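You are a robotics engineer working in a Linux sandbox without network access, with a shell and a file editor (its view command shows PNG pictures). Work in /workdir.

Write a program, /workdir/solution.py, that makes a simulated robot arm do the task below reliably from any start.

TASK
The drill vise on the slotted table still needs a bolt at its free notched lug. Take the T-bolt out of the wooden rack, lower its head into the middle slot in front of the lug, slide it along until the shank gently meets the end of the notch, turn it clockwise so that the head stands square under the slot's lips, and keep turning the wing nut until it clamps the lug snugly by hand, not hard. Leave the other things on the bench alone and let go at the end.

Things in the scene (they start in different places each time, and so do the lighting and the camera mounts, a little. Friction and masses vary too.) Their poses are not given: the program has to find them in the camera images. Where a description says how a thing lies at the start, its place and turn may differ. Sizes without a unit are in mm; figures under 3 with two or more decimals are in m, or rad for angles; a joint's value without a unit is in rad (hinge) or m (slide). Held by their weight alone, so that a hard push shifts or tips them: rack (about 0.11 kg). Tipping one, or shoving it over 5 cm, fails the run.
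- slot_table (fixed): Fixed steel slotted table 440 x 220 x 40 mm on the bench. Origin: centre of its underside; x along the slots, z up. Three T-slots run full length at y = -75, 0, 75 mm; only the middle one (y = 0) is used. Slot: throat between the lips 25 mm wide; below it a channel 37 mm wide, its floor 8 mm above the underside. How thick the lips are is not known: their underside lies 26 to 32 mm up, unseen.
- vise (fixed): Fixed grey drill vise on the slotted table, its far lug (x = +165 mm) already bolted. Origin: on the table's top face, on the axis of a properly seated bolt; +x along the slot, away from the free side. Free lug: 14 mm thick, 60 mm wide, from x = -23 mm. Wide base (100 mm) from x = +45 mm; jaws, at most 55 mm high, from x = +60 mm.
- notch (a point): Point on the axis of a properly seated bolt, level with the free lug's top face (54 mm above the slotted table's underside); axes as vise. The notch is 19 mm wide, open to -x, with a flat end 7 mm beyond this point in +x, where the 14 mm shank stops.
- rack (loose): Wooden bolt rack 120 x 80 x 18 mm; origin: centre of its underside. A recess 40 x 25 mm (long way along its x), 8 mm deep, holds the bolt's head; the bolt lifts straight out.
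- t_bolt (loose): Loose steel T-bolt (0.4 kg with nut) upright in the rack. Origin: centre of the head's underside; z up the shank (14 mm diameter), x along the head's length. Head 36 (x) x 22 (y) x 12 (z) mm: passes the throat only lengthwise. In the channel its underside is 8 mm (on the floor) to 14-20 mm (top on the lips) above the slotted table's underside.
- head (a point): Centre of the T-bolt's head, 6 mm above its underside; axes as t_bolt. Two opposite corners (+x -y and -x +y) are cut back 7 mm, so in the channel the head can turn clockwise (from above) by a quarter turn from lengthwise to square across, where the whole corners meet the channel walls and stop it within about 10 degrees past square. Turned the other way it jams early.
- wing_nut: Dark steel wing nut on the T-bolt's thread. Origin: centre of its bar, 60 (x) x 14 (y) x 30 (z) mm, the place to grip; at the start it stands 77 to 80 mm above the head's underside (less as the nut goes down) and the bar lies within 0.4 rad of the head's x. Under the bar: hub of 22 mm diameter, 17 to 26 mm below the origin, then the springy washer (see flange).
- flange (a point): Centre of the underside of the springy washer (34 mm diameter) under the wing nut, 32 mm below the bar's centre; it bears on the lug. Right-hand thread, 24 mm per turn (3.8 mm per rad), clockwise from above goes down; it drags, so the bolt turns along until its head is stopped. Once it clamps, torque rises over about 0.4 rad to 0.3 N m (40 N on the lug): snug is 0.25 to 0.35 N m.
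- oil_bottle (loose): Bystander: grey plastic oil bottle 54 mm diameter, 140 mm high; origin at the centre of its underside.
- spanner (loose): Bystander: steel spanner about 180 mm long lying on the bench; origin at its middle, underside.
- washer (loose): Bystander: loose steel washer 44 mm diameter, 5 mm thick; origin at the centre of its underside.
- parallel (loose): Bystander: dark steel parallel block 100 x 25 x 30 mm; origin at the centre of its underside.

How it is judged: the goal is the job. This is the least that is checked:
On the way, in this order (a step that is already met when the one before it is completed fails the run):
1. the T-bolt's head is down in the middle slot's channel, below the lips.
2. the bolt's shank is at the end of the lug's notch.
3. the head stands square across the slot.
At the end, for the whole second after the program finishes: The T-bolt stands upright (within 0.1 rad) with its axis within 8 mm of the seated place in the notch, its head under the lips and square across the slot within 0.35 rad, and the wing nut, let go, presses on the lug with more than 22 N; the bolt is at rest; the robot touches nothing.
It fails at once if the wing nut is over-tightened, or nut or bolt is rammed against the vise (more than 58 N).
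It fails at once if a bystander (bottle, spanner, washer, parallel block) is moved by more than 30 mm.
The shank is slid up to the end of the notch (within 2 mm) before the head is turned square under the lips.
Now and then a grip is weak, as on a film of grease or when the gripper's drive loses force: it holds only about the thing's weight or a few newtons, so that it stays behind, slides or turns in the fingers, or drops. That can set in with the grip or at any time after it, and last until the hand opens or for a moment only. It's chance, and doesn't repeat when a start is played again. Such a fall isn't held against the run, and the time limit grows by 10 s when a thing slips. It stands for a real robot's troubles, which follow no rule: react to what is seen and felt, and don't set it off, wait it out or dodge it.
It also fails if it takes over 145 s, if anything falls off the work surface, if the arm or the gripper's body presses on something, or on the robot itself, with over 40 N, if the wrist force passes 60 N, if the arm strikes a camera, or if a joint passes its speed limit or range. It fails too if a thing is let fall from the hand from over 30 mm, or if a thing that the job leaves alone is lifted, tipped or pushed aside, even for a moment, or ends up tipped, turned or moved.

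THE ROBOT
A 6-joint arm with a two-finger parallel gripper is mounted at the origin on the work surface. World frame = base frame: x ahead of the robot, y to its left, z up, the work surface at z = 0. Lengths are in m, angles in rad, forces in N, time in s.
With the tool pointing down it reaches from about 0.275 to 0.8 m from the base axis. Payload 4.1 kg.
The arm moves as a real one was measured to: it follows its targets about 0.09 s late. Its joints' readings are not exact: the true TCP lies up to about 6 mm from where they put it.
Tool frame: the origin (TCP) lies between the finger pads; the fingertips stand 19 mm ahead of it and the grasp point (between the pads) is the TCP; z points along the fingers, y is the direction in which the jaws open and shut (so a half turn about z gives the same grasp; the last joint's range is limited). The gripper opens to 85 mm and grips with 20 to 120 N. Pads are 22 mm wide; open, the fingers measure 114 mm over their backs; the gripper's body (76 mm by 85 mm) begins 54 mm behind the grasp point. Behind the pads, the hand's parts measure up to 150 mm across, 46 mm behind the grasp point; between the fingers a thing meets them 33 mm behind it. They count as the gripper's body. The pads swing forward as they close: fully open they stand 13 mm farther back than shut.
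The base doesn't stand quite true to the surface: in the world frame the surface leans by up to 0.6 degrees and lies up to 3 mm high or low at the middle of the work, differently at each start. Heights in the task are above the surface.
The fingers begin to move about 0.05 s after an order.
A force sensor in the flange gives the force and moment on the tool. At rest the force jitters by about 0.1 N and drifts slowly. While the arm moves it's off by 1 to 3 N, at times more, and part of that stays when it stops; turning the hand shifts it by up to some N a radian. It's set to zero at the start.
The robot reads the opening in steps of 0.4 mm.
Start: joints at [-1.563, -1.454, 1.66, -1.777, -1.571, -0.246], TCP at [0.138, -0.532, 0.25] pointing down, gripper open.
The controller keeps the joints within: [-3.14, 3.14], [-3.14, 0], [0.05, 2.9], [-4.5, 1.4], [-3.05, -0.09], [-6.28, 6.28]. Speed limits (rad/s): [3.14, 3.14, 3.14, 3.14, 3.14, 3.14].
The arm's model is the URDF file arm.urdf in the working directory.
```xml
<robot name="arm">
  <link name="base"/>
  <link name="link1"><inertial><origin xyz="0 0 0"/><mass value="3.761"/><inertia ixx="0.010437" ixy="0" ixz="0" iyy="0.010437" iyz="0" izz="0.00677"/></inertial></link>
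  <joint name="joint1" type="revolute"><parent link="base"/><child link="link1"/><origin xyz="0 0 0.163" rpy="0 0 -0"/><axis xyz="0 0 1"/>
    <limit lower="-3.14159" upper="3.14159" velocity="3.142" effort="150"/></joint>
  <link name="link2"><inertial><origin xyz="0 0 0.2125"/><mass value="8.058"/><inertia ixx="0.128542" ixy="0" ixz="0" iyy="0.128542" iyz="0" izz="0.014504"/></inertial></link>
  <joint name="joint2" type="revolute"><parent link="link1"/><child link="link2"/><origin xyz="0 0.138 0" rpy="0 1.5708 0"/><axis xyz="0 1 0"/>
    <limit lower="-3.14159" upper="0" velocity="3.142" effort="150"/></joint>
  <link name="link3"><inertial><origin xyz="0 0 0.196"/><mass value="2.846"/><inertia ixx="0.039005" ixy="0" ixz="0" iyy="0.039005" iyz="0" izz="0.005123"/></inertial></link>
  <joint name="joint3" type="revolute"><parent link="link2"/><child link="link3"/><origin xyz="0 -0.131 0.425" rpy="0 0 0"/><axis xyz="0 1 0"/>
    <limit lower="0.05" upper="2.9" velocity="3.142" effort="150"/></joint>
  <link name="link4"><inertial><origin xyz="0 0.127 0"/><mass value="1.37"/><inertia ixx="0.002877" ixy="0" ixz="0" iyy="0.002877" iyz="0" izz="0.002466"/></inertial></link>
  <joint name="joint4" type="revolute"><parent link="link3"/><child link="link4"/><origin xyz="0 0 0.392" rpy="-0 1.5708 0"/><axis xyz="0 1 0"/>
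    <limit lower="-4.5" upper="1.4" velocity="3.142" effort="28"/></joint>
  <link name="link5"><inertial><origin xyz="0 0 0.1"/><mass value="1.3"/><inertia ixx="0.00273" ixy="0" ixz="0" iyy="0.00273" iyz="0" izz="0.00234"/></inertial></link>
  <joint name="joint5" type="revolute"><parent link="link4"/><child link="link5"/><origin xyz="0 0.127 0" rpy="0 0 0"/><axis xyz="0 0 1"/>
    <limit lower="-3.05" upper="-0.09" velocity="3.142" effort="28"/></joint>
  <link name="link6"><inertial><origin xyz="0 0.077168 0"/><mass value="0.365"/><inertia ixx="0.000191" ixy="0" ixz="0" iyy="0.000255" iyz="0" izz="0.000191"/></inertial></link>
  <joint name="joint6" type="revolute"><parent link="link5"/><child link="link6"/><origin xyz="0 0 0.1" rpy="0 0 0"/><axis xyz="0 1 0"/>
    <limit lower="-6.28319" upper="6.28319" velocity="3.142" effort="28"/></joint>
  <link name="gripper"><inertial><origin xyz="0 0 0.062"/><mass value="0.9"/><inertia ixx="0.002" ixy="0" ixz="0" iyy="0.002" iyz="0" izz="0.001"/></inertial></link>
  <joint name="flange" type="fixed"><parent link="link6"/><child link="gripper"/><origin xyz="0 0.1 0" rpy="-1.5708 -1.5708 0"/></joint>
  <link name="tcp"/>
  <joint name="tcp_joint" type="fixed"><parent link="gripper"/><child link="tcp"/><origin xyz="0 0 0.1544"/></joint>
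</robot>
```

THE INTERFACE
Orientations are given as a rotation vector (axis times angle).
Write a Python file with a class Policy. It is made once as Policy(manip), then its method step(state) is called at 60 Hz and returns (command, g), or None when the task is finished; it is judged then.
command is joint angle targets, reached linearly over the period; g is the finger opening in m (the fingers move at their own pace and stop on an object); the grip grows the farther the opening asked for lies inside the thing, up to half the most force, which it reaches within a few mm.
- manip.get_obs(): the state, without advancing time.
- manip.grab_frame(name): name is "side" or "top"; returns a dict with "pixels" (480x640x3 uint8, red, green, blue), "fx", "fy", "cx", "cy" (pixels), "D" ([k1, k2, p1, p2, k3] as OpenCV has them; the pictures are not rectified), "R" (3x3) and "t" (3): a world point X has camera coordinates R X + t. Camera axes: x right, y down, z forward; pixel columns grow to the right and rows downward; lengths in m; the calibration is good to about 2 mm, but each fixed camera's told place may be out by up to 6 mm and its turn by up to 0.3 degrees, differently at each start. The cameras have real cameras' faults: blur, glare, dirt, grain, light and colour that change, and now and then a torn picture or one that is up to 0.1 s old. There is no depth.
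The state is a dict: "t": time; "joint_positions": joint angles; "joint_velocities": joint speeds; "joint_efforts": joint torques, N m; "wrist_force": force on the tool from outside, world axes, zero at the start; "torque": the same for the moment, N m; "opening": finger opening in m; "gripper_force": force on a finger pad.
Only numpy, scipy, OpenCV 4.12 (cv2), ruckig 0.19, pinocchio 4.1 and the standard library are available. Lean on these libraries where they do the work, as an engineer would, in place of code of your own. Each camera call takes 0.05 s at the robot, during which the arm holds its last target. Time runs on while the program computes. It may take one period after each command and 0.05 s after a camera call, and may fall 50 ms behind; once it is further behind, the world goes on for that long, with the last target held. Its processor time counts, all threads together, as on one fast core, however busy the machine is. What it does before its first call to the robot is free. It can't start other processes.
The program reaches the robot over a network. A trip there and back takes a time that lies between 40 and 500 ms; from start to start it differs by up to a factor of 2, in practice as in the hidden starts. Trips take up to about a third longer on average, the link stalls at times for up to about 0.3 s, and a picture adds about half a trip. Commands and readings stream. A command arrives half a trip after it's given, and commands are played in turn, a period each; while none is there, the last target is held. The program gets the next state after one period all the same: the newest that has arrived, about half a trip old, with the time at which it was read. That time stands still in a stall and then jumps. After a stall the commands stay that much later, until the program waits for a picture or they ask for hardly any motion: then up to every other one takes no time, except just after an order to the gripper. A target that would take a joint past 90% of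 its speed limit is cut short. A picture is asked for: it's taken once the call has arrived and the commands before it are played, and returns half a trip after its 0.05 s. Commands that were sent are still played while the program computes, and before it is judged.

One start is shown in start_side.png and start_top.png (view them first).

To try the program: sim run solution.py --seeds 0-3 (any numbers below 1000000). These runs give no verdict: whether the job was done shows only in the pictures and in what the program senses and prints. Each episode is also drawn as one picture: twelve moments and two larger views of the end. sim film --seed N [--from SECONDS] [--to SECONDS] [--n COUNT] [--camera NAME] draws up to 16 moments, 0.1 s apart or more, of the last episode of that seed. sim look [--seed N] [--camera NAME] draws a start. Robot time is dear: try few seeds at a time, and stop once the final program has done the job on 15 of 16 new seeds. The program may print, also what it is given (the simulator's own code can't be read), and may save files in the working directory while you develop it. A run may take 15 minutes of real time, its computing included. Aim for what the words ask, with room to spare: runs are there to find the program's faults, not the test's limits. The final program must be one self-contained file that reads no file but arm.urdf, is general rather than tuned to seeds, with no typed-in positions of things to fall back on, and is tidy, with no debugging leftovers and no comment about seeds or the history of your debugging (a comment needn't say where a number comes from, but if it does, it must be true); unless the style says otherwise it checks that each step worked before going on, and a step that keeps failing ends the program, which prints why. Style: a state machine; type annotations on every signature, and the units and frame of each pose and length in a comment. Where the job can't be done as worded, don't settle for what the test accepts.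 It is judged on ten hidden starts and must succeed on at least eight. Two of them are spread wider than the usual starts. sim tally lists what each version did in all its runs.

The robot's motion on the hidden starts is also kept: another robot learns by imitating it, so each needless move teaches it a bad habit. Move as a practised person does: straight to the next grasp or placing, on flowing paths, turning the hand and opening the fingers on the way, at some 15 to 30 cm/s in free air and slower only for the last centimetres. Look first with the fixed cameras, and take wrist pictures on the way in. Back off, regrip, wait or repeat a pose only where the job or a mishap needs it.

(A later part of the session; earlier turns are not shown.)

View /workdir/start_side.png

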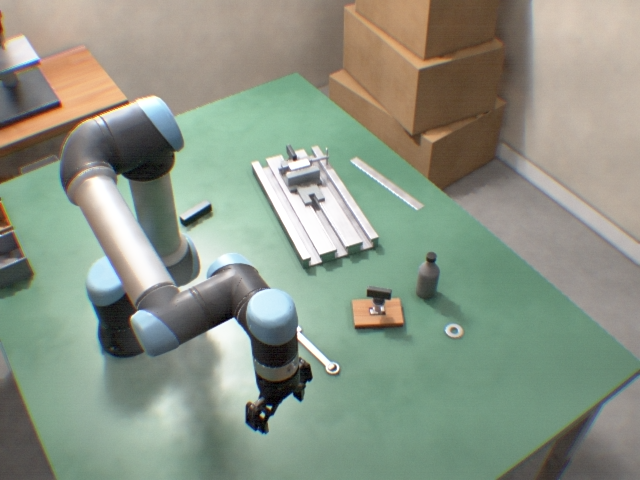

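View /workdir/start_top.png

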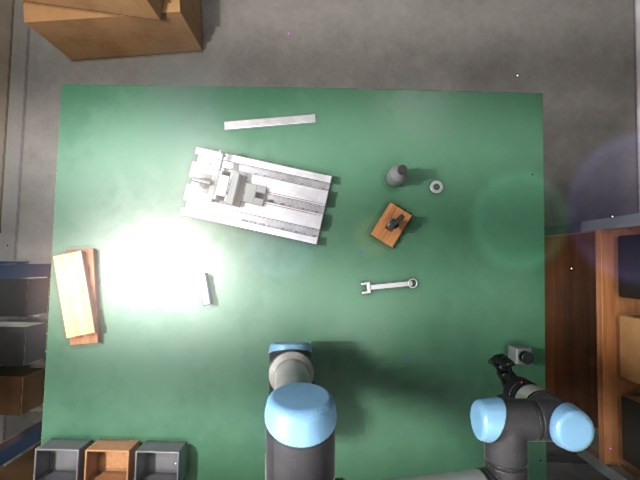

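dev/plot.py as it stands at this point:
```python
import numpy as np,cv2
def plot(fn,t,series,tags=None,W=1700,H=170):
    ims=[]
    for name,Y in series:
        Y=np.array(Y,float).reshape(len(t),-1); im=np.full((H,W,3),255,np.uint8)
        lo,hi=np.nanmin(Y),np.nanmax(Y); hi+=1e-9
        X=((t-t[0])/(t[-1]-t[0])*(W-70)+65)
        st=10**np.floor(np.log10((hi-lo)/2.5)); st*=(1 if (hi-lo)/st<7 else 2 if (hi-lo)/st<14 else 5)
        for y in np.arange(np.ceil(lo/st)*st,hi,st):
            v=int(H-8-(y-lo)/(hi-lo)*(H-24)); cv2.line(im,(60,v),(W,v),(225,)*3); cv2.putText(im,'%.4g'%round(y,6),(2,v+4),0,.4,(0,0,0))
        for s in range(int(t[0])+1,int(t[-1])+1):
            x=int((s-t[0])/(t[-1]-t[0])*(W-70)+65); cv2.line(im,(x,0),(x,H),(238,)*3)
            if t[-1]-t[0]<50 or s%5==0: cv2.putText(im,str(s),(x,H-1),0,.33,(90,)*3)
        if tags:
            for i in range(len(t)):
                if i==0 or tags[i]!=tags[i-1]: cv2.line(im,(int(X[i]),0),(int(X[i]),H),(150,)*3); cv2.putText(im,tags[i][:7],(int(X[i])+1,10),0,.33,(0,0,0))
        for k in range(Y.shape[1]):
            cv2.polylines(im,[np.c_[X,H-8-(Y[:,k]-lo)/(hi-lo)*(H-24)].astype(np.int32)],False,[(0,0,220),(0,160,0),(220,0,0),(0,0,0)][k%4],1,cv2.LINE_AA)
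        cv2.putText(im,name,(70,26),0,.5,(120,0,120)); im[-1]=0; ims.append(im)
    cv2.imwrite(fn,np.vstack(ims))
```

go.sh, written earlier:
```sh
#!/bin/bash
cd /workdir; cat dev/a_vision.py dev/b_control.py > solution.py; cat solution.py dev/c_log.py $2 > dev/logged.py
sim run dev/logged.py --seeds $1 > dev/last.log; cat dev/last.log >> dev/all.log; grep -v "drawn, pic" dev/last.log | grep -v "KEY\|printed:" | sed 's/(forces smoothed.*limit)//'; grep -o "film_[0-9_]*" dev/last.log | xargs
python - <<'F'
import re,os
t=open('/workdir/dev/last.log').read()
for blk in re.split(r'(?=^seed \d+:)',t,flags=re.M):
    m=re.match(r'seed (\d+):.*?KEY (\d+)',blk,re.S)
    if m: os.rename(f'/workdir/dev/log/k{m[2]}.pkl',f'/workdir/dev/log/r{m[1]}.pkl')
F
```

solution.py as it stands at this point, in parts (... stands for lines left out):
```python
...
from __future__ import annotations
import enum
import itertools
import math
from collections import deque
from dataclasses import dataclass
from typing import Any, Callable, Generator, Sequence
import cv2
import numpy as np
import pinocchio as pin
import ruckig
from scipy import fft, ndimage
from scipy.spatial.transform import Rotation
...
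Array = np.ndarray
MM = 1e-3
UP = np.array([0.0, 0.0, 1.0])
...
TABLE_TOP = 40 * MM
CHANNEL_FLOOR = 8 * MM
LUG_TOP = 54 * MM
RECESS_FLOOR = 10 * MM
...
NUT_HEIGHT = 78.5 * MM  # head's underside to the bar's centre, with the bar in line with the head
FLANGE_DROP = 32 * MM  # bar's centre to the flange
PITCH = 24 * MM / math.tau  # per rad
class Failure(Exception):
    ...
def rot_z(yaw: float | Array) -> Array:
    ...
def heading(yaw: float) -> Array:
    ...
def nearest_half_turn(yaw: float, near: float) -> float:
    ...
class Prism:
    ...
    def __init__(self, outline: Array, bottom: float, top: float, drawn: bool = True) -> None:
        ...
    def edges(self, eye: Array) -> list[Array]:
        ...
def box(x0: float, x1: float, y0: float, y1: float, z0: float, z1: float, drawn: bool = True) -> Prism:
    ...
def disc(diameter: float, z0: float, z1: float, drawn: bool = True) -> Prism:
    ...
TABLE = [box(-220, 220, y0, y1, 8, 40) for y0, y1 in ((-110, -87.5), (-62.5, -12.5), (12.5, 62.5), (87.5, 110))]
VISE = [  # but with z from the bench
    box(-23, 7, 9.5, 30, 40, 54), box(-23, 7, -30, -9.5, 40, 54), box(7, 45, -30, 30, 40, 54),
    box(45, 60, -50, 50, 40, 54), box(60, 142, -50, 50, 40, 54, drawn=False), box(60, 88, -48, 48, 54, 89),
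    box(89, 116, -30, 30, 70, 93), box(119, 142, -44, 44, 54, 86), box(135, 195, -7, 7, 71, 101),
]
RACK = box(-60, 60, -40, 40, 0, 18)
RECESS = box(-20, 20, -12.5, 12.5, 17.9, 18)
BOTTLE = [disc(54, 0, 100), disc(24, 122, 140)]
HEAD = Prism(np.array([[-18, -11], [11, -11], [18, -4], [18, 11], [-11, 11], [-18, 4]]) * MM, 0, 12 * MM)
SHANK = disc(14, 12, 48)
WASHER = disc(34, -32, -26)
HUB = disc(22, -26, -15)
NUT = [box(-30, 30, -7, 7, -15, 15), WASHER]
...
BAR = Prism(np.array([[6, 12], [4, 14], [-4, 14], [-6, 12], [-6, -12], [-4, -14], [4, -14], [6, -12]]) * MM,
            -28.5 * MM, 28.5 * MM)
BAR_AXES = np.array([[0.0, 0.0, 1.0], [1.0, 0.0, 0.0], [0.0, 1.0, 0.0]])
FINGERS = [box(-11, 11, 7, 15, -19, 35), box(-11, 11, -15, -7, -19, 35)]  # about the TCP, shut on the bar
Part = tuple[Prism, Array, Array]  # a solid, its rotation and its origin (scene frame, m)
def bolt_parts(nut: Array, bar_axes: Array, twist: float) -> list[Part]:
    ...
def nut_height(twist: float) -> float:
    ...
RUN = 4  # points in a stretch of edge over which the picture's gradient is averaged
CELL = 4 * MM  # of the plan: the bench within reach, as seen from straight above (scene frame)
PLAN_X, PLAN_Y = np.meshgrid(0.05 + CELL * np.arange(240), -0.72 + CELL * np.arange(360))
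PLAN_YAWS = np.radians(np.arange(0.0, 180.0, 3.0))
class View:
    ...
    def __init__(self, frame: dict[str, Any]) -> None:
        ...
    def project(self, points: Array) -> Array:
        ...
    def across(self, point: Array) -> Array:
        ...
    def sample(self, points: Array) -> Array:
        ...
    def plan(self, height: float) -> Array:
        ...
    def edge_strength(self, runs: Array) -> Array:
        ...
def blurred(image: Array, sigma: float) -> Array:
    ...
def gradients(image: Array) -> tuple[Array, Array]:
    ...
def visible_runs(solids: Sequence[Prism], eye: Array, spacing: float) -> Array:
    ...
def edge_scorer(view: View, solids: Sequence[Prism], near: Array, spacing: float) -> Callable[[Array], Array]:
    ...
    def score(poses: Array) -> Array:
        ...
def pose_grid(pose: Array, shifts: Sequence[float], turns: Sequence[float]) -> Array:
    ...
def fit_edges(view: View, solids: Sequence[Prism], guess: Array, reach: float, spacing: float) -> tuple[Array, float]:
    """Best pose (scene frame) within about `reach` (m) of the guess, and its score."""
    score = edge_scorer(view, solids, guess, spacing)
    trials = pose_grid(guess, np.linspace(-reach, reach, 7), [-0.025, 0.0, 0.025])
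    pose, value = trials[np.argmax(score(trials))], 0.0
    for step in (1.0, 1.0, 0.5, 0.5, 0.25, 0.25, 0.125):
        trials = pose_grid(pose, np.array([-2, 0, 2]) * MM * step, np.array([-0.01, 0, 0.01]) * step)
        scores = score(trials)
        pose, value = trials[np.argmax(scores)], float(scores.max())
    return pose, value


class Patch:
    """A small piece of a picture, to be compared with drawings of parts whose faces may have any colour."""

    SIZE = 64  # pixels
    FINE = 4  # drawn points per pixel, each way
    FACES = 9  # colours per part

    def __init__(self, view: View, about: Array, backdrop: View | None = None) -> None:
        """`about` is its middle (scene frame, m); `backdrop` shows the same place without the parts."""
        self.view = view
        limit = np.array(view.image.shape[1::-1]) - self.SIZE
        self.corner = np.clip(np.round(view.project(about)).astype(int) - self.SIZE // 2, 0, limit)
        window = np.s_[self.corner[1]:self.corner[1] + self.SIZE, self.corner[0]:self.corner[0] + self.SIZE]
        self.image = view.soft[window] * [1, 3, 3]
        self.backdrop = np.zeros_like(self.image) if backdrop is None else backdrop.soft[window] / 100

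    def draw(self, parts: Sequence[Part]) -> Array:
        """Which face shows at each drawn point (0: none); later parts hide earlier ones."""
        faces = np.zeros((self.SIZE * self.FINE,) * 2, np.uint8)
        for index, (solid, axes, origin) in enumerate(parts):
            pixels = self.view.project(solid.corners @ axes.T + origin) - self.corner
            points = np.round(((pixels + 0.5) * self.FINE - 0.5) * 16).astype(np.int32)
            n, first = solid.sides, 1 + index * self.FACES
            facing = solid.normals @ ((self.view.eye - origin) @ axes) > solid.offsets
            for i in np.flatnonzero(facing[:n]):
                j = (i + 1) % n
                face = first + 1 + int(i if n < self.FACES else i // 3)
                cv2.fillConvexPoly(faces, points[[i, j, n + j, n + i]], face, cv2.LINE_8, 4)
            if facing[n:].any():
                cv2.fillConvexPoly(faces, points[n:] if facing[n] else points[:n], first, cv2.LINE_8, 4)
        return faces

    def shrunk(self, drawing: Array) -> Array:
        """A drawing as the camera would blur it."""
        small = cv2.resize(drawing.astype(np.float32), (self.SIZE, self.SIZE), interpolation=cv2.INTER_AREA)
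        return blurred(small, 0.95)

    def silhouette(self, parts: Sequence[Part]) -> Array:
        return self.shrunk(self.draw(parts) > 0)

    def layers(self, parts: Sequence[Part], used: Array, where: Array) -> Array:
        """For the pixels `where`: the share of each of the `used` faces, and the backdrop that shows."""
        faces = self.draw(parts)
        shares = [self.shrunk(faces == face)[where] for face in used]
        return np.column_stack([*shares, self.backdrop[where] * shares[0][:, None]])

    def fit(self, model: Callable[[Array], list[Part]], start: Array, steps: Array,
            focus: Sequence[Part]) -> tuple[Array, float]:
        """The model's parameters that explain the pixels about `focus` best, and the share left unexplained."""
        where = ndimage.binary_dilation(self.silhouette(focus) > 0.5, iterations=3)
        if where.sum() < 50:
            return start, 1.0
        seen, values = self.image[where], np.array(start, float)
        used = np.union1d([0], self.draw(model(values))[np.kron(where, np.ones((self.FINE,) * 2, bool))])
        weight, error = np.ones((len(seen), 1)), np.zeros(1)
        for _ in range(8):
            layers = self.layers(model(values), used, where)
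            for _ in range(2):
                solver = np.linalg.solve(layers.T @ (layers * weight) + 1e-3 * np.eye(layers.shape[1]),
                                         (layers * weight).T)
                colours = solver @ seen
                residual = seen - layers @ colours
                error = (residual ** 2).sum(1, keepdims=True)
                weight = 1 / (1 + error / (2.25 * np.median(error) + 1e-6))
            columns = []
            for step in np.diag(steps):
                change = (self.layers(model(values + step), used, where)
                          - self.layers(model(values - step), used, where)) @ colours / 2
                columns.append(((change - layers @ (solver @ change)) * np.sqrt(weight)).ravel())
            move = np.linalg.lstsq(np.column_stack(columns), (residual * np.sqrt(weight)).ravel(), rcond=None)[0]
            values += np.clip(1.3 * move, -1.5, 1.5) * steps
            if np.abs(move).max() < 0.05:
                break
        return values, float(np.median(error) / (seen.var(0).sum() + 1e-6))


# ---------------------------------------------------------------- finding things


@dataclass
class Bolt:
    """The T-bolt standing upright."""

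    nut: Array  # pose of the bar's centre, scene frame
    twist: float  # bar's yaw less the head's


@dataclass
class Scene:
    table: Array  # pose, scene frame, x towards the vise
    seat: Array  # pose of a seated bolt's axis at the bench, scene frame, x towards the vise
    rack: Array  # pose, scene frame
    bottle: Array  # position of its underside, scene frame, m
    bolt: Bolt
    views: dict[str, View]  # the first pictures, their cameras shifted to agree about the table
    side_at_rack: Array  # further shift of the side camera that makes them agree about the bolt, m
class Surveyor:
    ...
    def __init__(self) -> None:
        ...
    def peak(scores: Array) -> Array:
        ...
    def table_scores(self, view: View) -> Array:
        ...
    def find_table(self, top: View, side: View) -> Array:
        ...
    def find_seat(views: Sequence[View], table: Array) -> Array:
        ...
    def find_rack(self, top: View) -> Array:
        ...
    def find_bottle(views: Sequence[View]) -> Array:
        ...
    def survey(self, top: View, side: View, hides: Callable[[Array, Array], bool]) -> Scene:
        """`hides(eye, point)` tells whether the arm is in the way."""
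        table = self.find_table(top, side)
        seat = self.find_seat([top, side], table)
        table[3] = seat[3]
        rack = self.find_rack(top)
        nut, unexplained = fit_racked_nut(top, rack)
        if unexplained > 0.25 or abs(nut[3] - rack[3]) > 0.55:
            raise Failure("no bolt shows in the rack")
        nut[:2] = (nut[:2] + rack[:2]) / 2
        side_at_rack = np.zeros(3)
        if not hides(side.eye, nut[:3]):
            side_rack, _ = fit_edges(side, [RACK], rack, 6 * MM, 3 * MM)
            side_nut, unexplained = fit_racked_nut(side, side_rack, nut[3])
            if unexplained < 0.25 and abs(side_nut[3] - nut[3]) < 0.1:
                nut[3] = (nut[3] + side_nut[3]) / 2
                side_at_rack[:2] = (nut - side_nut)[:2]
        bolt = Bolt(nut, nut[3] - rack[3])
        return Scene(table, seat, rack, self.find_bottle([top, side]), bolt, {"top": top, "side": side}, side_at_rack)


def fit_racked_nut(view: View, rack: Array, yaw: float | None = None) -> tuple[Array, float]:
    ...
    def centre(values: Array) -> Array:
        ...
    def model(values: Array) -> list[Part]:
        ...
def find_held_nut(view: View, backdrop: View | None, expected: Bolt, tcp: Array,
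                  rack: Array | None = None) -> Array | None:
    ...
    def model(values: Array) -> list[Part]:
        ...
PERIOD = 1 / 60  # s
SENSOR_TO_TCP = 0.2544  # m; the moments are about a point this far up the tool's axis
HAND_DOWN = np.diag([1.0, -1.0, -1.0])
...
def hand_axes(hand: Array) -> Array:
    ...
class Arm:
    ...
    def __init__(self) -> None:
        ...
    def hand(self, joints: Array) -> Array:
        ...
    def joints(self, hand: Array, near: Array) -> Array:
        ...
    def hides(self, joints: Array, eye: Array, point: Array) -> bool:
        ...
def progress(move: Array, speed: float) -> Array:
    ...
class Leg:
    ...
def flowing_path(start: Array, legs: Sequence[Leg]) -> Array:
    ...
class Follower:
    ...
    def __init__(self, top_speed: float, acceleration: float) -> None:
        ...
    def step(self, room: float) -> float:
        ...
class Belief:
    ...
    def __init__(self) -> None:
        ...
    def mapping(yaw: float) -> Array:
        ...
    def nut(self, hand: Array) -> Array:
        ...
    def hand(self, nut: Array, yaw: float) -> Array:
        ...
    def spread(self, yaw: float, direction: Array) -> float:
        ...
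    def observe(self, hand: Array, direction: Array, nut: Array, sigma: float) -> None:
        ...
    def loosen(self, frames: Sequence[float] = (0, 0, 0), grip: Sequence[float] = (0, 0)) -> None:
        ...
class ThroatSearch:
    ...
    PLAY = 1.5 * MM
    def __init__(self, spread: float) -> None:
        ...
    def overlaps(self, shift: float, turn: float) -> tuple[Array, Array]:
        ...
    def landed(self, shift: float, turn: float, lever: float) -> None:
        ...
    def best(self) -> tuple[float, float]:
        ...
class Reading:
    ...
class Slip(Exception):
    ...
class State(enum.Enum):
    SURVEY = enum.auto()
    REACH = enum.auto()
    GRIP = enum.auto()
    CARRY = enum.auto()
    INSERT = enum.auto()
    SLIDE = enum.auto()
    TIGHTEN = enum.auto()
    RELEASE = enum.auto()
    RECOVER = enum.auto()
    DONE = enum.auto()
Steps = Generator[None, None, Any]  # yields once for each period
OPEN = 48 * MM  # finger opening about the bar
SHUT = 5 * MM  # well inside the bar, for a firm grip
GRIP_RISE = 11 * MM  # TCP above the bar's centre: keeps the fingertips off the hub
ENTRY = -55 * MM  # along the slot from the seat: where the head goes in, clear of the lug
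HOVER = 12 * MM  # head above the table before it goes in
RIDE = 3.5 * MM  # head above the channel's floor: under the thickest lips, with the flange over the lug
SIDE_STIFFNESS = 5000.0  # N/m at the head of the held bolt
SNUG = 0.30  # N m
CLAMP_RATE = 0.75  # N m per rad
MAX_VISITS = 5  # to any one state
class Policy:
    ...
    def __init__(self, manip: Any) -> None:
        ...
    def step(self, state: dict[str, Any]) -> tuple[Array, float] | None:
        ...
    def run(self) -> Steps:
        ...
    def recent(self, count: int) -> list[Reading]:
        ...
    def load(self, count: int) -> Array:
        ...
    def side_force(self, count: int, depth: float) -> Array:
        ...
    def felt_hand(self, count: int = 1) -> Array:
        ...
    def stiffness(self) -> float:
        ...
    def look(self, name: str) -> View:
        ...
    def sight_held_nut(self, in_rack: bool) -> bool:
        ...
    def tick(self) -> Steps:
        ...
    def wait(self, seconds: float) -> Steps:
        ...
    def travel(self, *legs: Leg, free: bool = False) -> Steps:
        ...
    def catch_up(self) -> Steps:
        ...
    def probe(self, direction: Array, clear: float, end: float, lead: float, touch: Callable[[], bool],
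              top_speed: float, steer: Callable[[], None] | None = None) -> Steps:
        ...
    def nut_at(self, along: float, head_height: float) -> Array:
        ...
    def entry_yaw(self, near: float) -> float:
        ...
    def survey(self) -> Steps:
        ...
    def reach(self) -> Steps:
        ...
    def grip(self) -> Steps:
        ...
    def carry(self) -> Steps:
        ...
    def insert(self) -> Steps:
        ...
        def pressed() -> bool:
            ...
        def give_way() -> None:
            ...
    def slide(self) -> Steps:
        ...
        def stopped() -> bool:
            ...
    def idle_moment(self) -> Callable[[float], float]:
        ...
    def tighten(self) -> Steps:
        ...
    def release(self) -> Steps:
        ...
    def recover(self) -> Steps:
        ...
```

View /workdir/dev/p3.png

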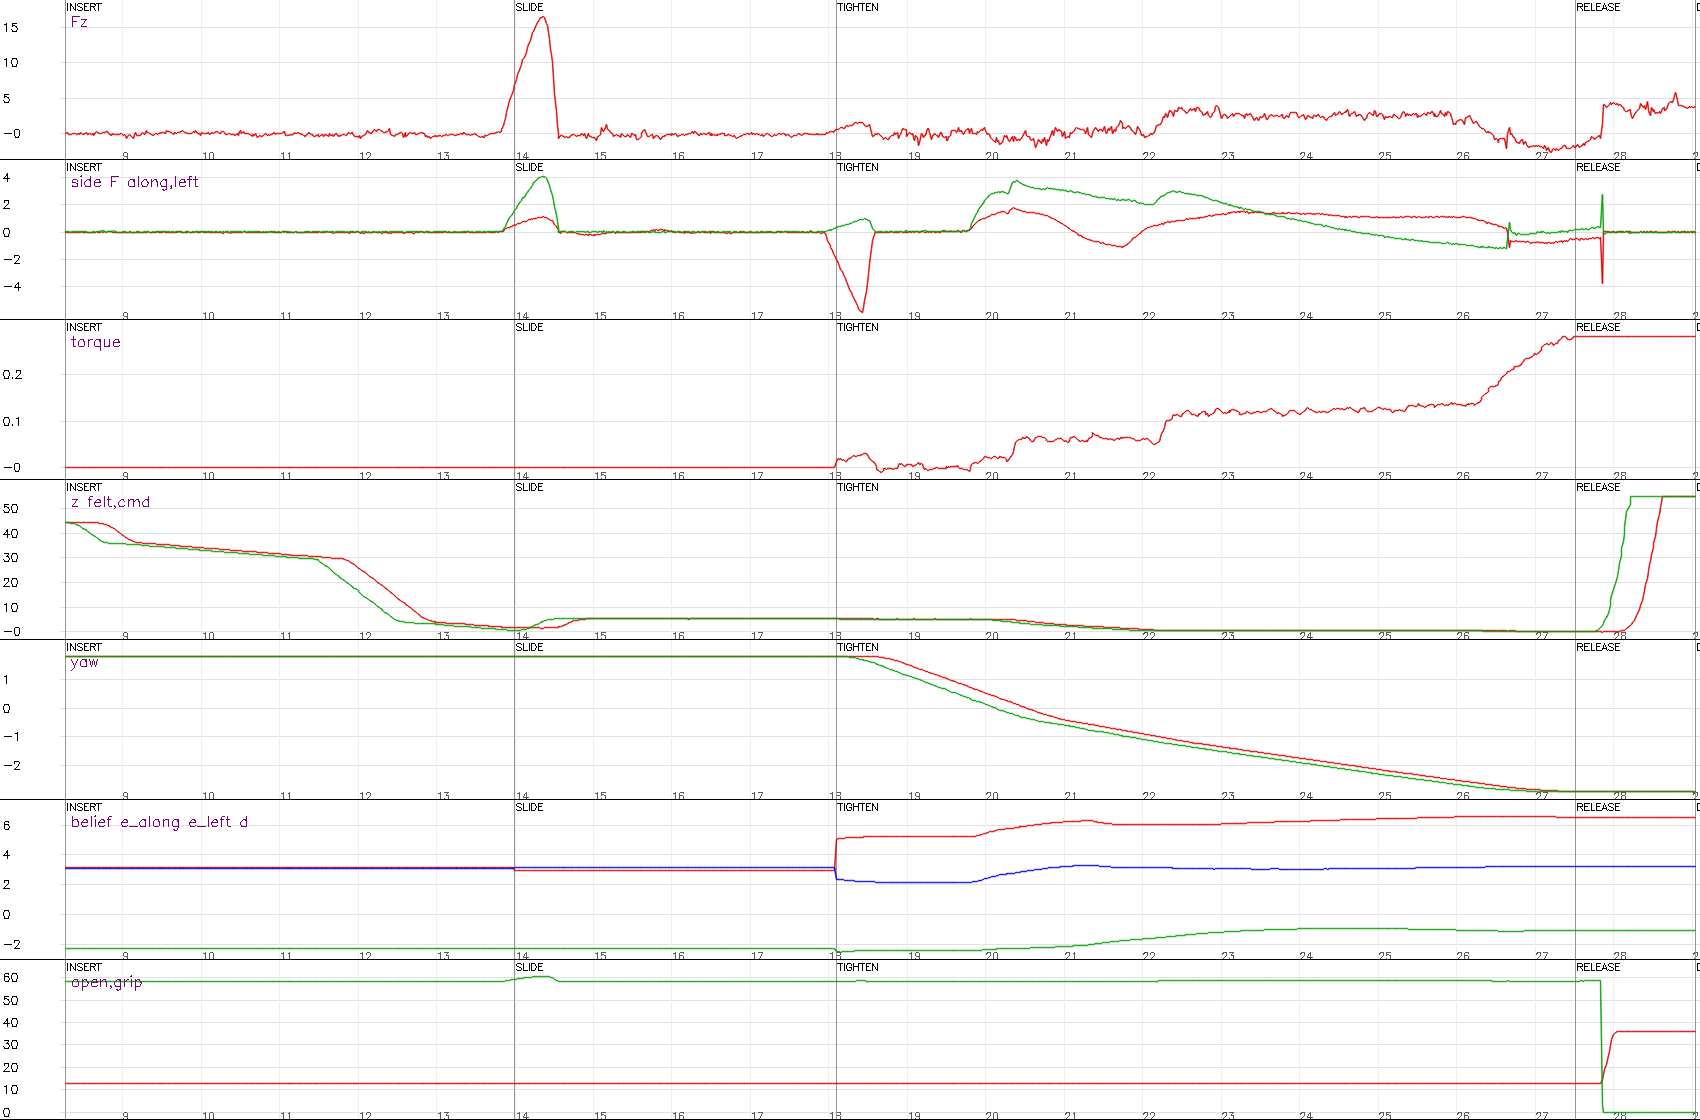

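```bash
cd /workdir; cat > dev/pt.py <<'E'
import sys,pickle,numpy as np,cv2; sys.path.insert(0,'/workdir/dev')
from plot import plot
ims=[]
for s in sys.argv[1:]:
    log,pics,sc=pickle.load(open(f'/workdir/dev/log/r{s}.pkl','rb'))
    log=[l for l in log if l['state']=='TIGHTEN'][1:]
    if not log: continue
    g=lambda k:np.array([l[k] for l in log]); D=g('dbg'); z=g('felt')[:,2]
    a=np.r_[0,D[:,0],6.01]; P=lambda y:np.r_[y[:1],y,y[-1:]]
    plot('/workdir/dev/tmp.png',a,[(s+' torque*100, lift, side, z*2',P(np.c_[D[:,1]*100,D[:,2],np.hypot(D[:,3],D[:,4]),(z-z.min())*2e3]))],W=900,H=330); ims.append(cv2.imread('/workdir/dev/tmp.png'))
if len(ims)%2: ims.append(ims[0]*0)
cv2.imwrite('/workdir/dev/pt.png',np.vstack([np.hstack(ims[i:i+2]) for i in range(0,len(ims),2)]))
E
dev/go.sh 0-1; dev/go.sh 8; python dev/pt.py 3 0 1 8
```

View /workdir/pics/film_23_3.png

View /workdir/dev/pt.png

```text
seed 0: ran (29.86 s, 0.53 s of it while the program computed)
  peaks : {'wrist_N': 14.27, 'joint_speed': 0.32}
    floor [ 1.87640374e-04 -3.20854407e-05  1.87314252e-03] -0.00018953998683829358
    end -0.0007244957600657954 0.003601067841375585
    snug 3.4291439900376472 0.2799448393026012 -3.0556439130376605 0.00017128849990143073 [ 0.00114935 -0.00424115  0.00186406  0.0019741  -0.01114637]
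    REACH@0.0 GRIP@4.3 CARRY@5.8 INSERT@8.8 SLIDE@14.5 TIGHTEN@17.9 RELEASE@26.4 DONE@28.1
seed 1: ran (36.05 s, 0.47 s of it while the program computed)
  peaks : {'wrist_N': 16.54, 'joint_speed': 0.35}
    lip 0.0 0.0 [-1.29 -0.61 13.9  -0.05  0.79  0.  ] 0.021079607517338245 -0.0002864709692873557
    lip -0.002 -0.03 [-1.110e+00 -0.000e+00  1.165e+01  0.000e+00  6.300e-01  1.000e-02] 0.02068939115305487 -0.000135845101229215
    floor [0.00389003 0.00073666 0.00043772] -0.003953051310285207
    end 0.00190542419610249 0.002880768413971089
    snug 4.8737498406259725 0.2970924306181262 -5.226429852039023 0.0006364101846022357 [ 7.86115353e-03 -5.68751856e-03 -4.53404826e-04 -6.63620940e-05
     -1.06871390e-02]
    REACH@0.0 GRIP@4.0 CARRY@5.7 INSERT@9.1 SLIDE@17.0 TIGHTEN@21.4 RELEASE@32.6 DONE@34.3
2 run
film_25_0 film_25_1
seed 8: ran (35.95 s, 0.63 s of it while the program computed)
  peaks : {'wrist_N': 17.02, 'joint_speed': 0.32}
    lip 0.0 0.0 [-0.6   0.02  5.5   0.12  0.31 -0.  ] 0.015059977641121576 0.00014725412952337757
    lip -0.002 -0.03 [-0.59 -0.2   5.88  0.14  0.39 -0.01] 0.026231020112885264 -7.054321587912638e-05
    lip -0.004 0.0 [-0.96  0.01  5.95  0.1   0.36 -0.  ] 0.0015840790650208368 -0.00014655340987837495
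    floor [0.00656221 0.00099132 0.0004589 ] -0.006636661601143692
    end 0.0021394343367852433 0.003123853703382317
    snug 3.9738602462109514 0.3081863781705878 -7.501594962508602 0.0007837905846232792 [ 0.00367432  0.00523225 -0.00111217  0.00303207 -0.01087447]
    REACH@0.0 GRIP@4.0 CARRY@5.7 INSERT@9.1 SLIDE@19.3 TIGHTEN@23.6 RELEASE@32.6 DONE@34.3
1 run
film_26_8
```

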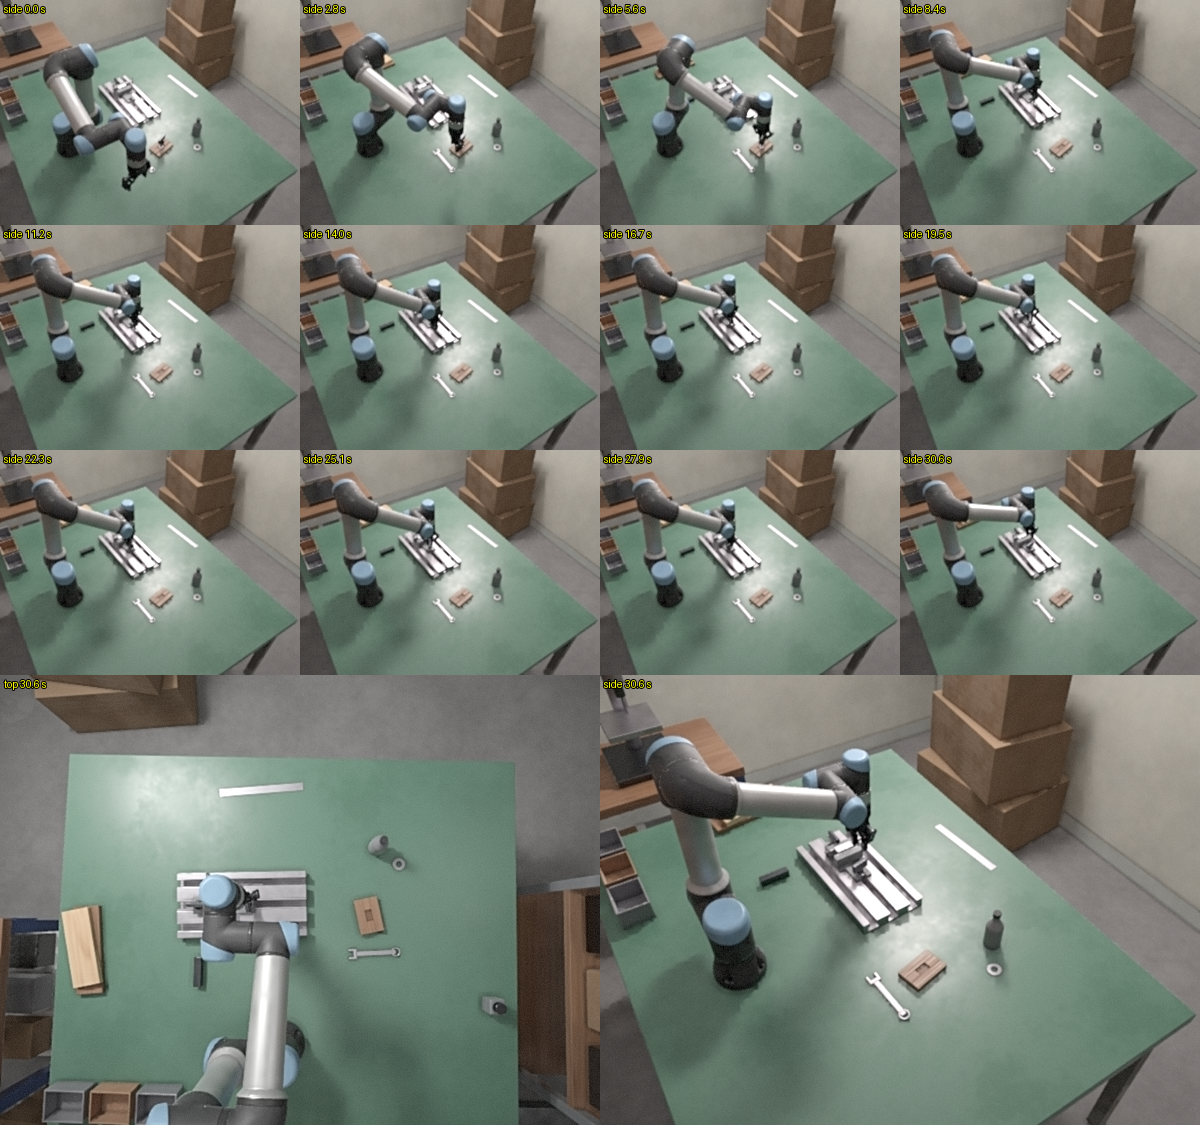

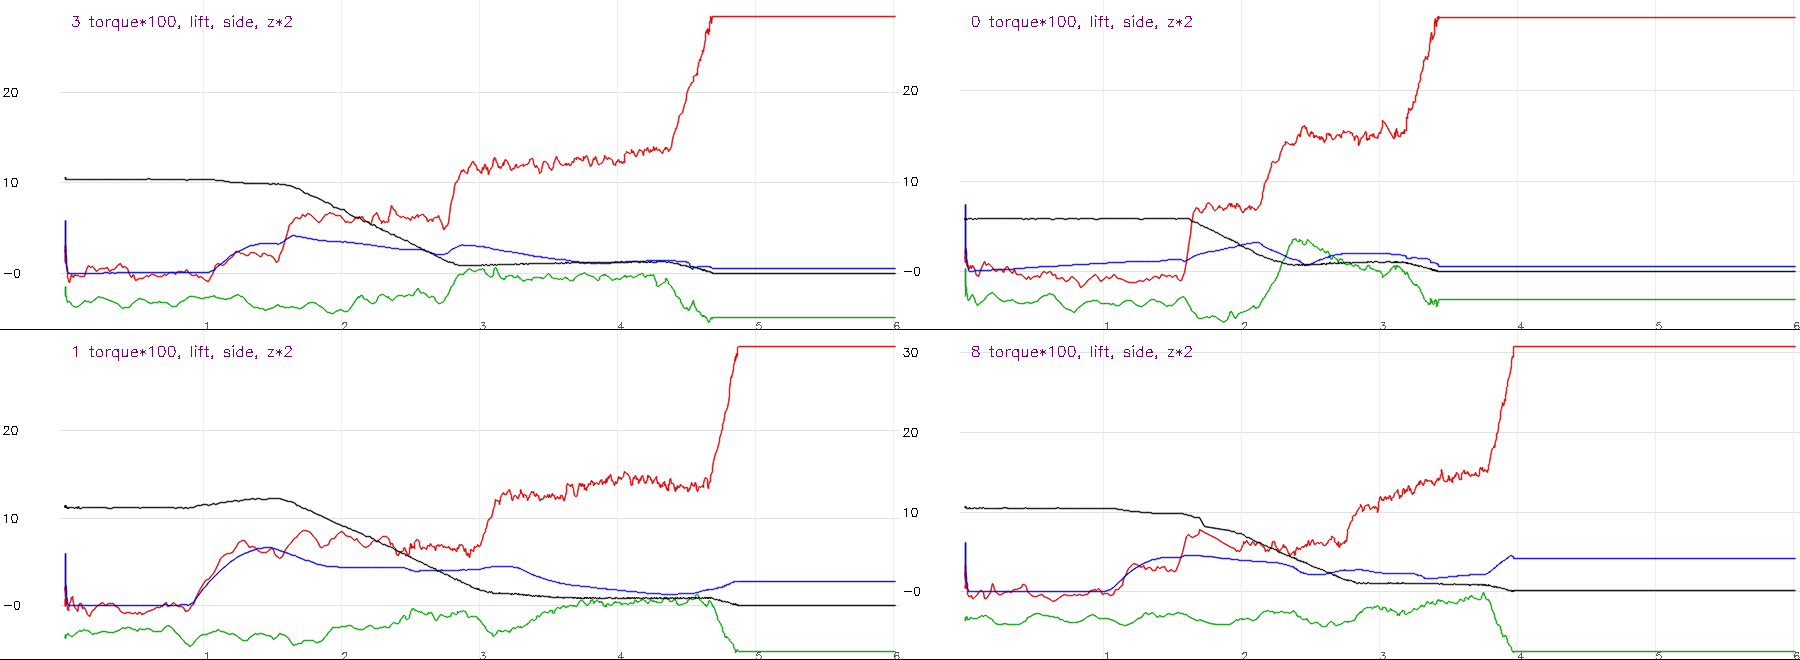

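```bash
cd /workdir; cat > dev/held.py <<'E'
import sys,pickle; sys.path.insert(0,'/workdir')
import solution as S; from solution import *
np.set_printoptions(precision=1,suppress=True,linewidth=200)
ims=[]
for s in sys.argv[1:]:
    log,pics,sc=pickle.load(open(f'/workdir/dev/log/r{s}.pkl','rb'))
    bg=View([p for p in pics if p['state']=='SURVEY'][-1]['frame']); bg.eye=sc['views']['side']
    for st in('GRIP','CARRY'):
        p=[p for p in pics if p['state']==st][0]; ir=st=='GRIP'
        v=View(p['frame']); v.eye=sc['views']['side']+sc['side_at_rack']*ir; B=Belief(); B.mean=p['mean']
        ex=Bolt(np.r_[B.nut(p['hand']),p['hand'][3]],p['bolt']['twist'])
        find_held_nut(v,None if ir else bg,ex,p['hand'][:3]-B.mean[:3],sc['rack'] if ir else None)
        patch,model,s0,val,un=find_held_nut.dbg; print(s,st,s0*1e3,val*1e3,round(un,3),B.mean*1e3,sc['side_at_rack']*1e3)
        im=cv2.resize(p['frame']['pixels'][patch.corner[1]:,patch.corner[0]:,::-1][:64,:64],None,fx=7,fy=7,interpolation=cv2.INTER_CUBIC)
        f=cv2.resize((patch.draw(model(val))+8)//9,(448,448),interpolation=0); im[1:,1:][(f[1:,1:]!=f[:-1,1:])|(f[1:,1:]!=f[1:,:-1])]=(0,0,255); ims.append(im)
        if not ir:
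            for y in(-62.5,-12.5,12.5,62.5):
              for x in range(-220,220,6):
                q=(v.project(sc['table'][:3]+rot_z(sc['table'][3])@[x,y,40]*MM)-patch.corner+.5)*7-.5; cv2.circle(im,(int(q[0]),int(q[1])),1,(255,0,0),-1)
while len(ims)%4: ims.append(ims[0]*0)
cv2.imwrite('/workdir/dev/z1.png',np.vstack([np.hstack(ims[i:i+4]) for i in range(0,len(ims),4)]))
E
python dev/held.py 0 1 3 8; python - <<'E'
import pickle,numpy as np
for s in (0,1,3,8):
    log,pics,sc=pickle.load(open(f'/workdir/dev/log/r{s}.pkl','rb'))
    i=[l['state'] for l in log].index('TIGHTEN'); L=log[i-8:i+14]; y=sc['seat'][3]; u=np.array([np.cos(y),np.sin(y)])
    x=np.array([l['felt'][:2]@u for l in L]); T=np.array([l['torque']-l['tare'][3:] for l in L]); F=np.c_[-T[:,1],T[:,0]]@u/.307
    print(s,np.polyfit(x*1e3,F,1)[0],F.min())
E
```

View /workdir/dev/z1.png

```text
0 GRIP [-0.1  2.4] [-0.8  2.4] 0.028 [  0.  -0.  -0.  -0. -11.] [-0.2 -0.6  0. ]
0 CARRY [0.3 5.4] [-0.7 -0.1] 0.051 [ -0.9  -2.7  -0.    0.  -11. ] [-0.2 -0.6  0. ]
1 GRIP [-4.2  9.5] [-5.9  8.3] 0.021 [  0.   0.  -0.  -0. -11.] [0. 0. 0.]
1 CARRY [2.7 2.7] [3.8 1.6] 0.032 [  4.9  -6.2  -0.    2.2 -10.8] [0. 0. 0.]
3 GRIP [2.1 2.5] [ 2.2 -0. ] 0.047 [  0.   0.  -0.  -0. -11.] [ 0.7 -3.5  0. ]
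3 CARRY [-2.6  0.1] [-3.9 -1.5] 0.02 [ -0.8   1.8  -0.    0.3 -11. ] [ 0.7 -3.5  0. ]
8 GRIP [-2.2 -0.3] [ 0.8 -1.8] 0.026 [  0.  -0.  -0.  -0. -11.] [-6.6 -5.5  0. ]
8 CARRY [-2.5  5.2] [-1.2  3. ] 0.022 [  0.2   1.9   0.   -0.2 -11. ] [-6.6 -5.5  0. ]
0 -8.387316851722625 -5.972779429727383
1 -6.9356755047476515 -4.656347112920735
3 -6.567384768722149 -5.343200166616571
8 -6.998822699830543 -5.054749944858128
```

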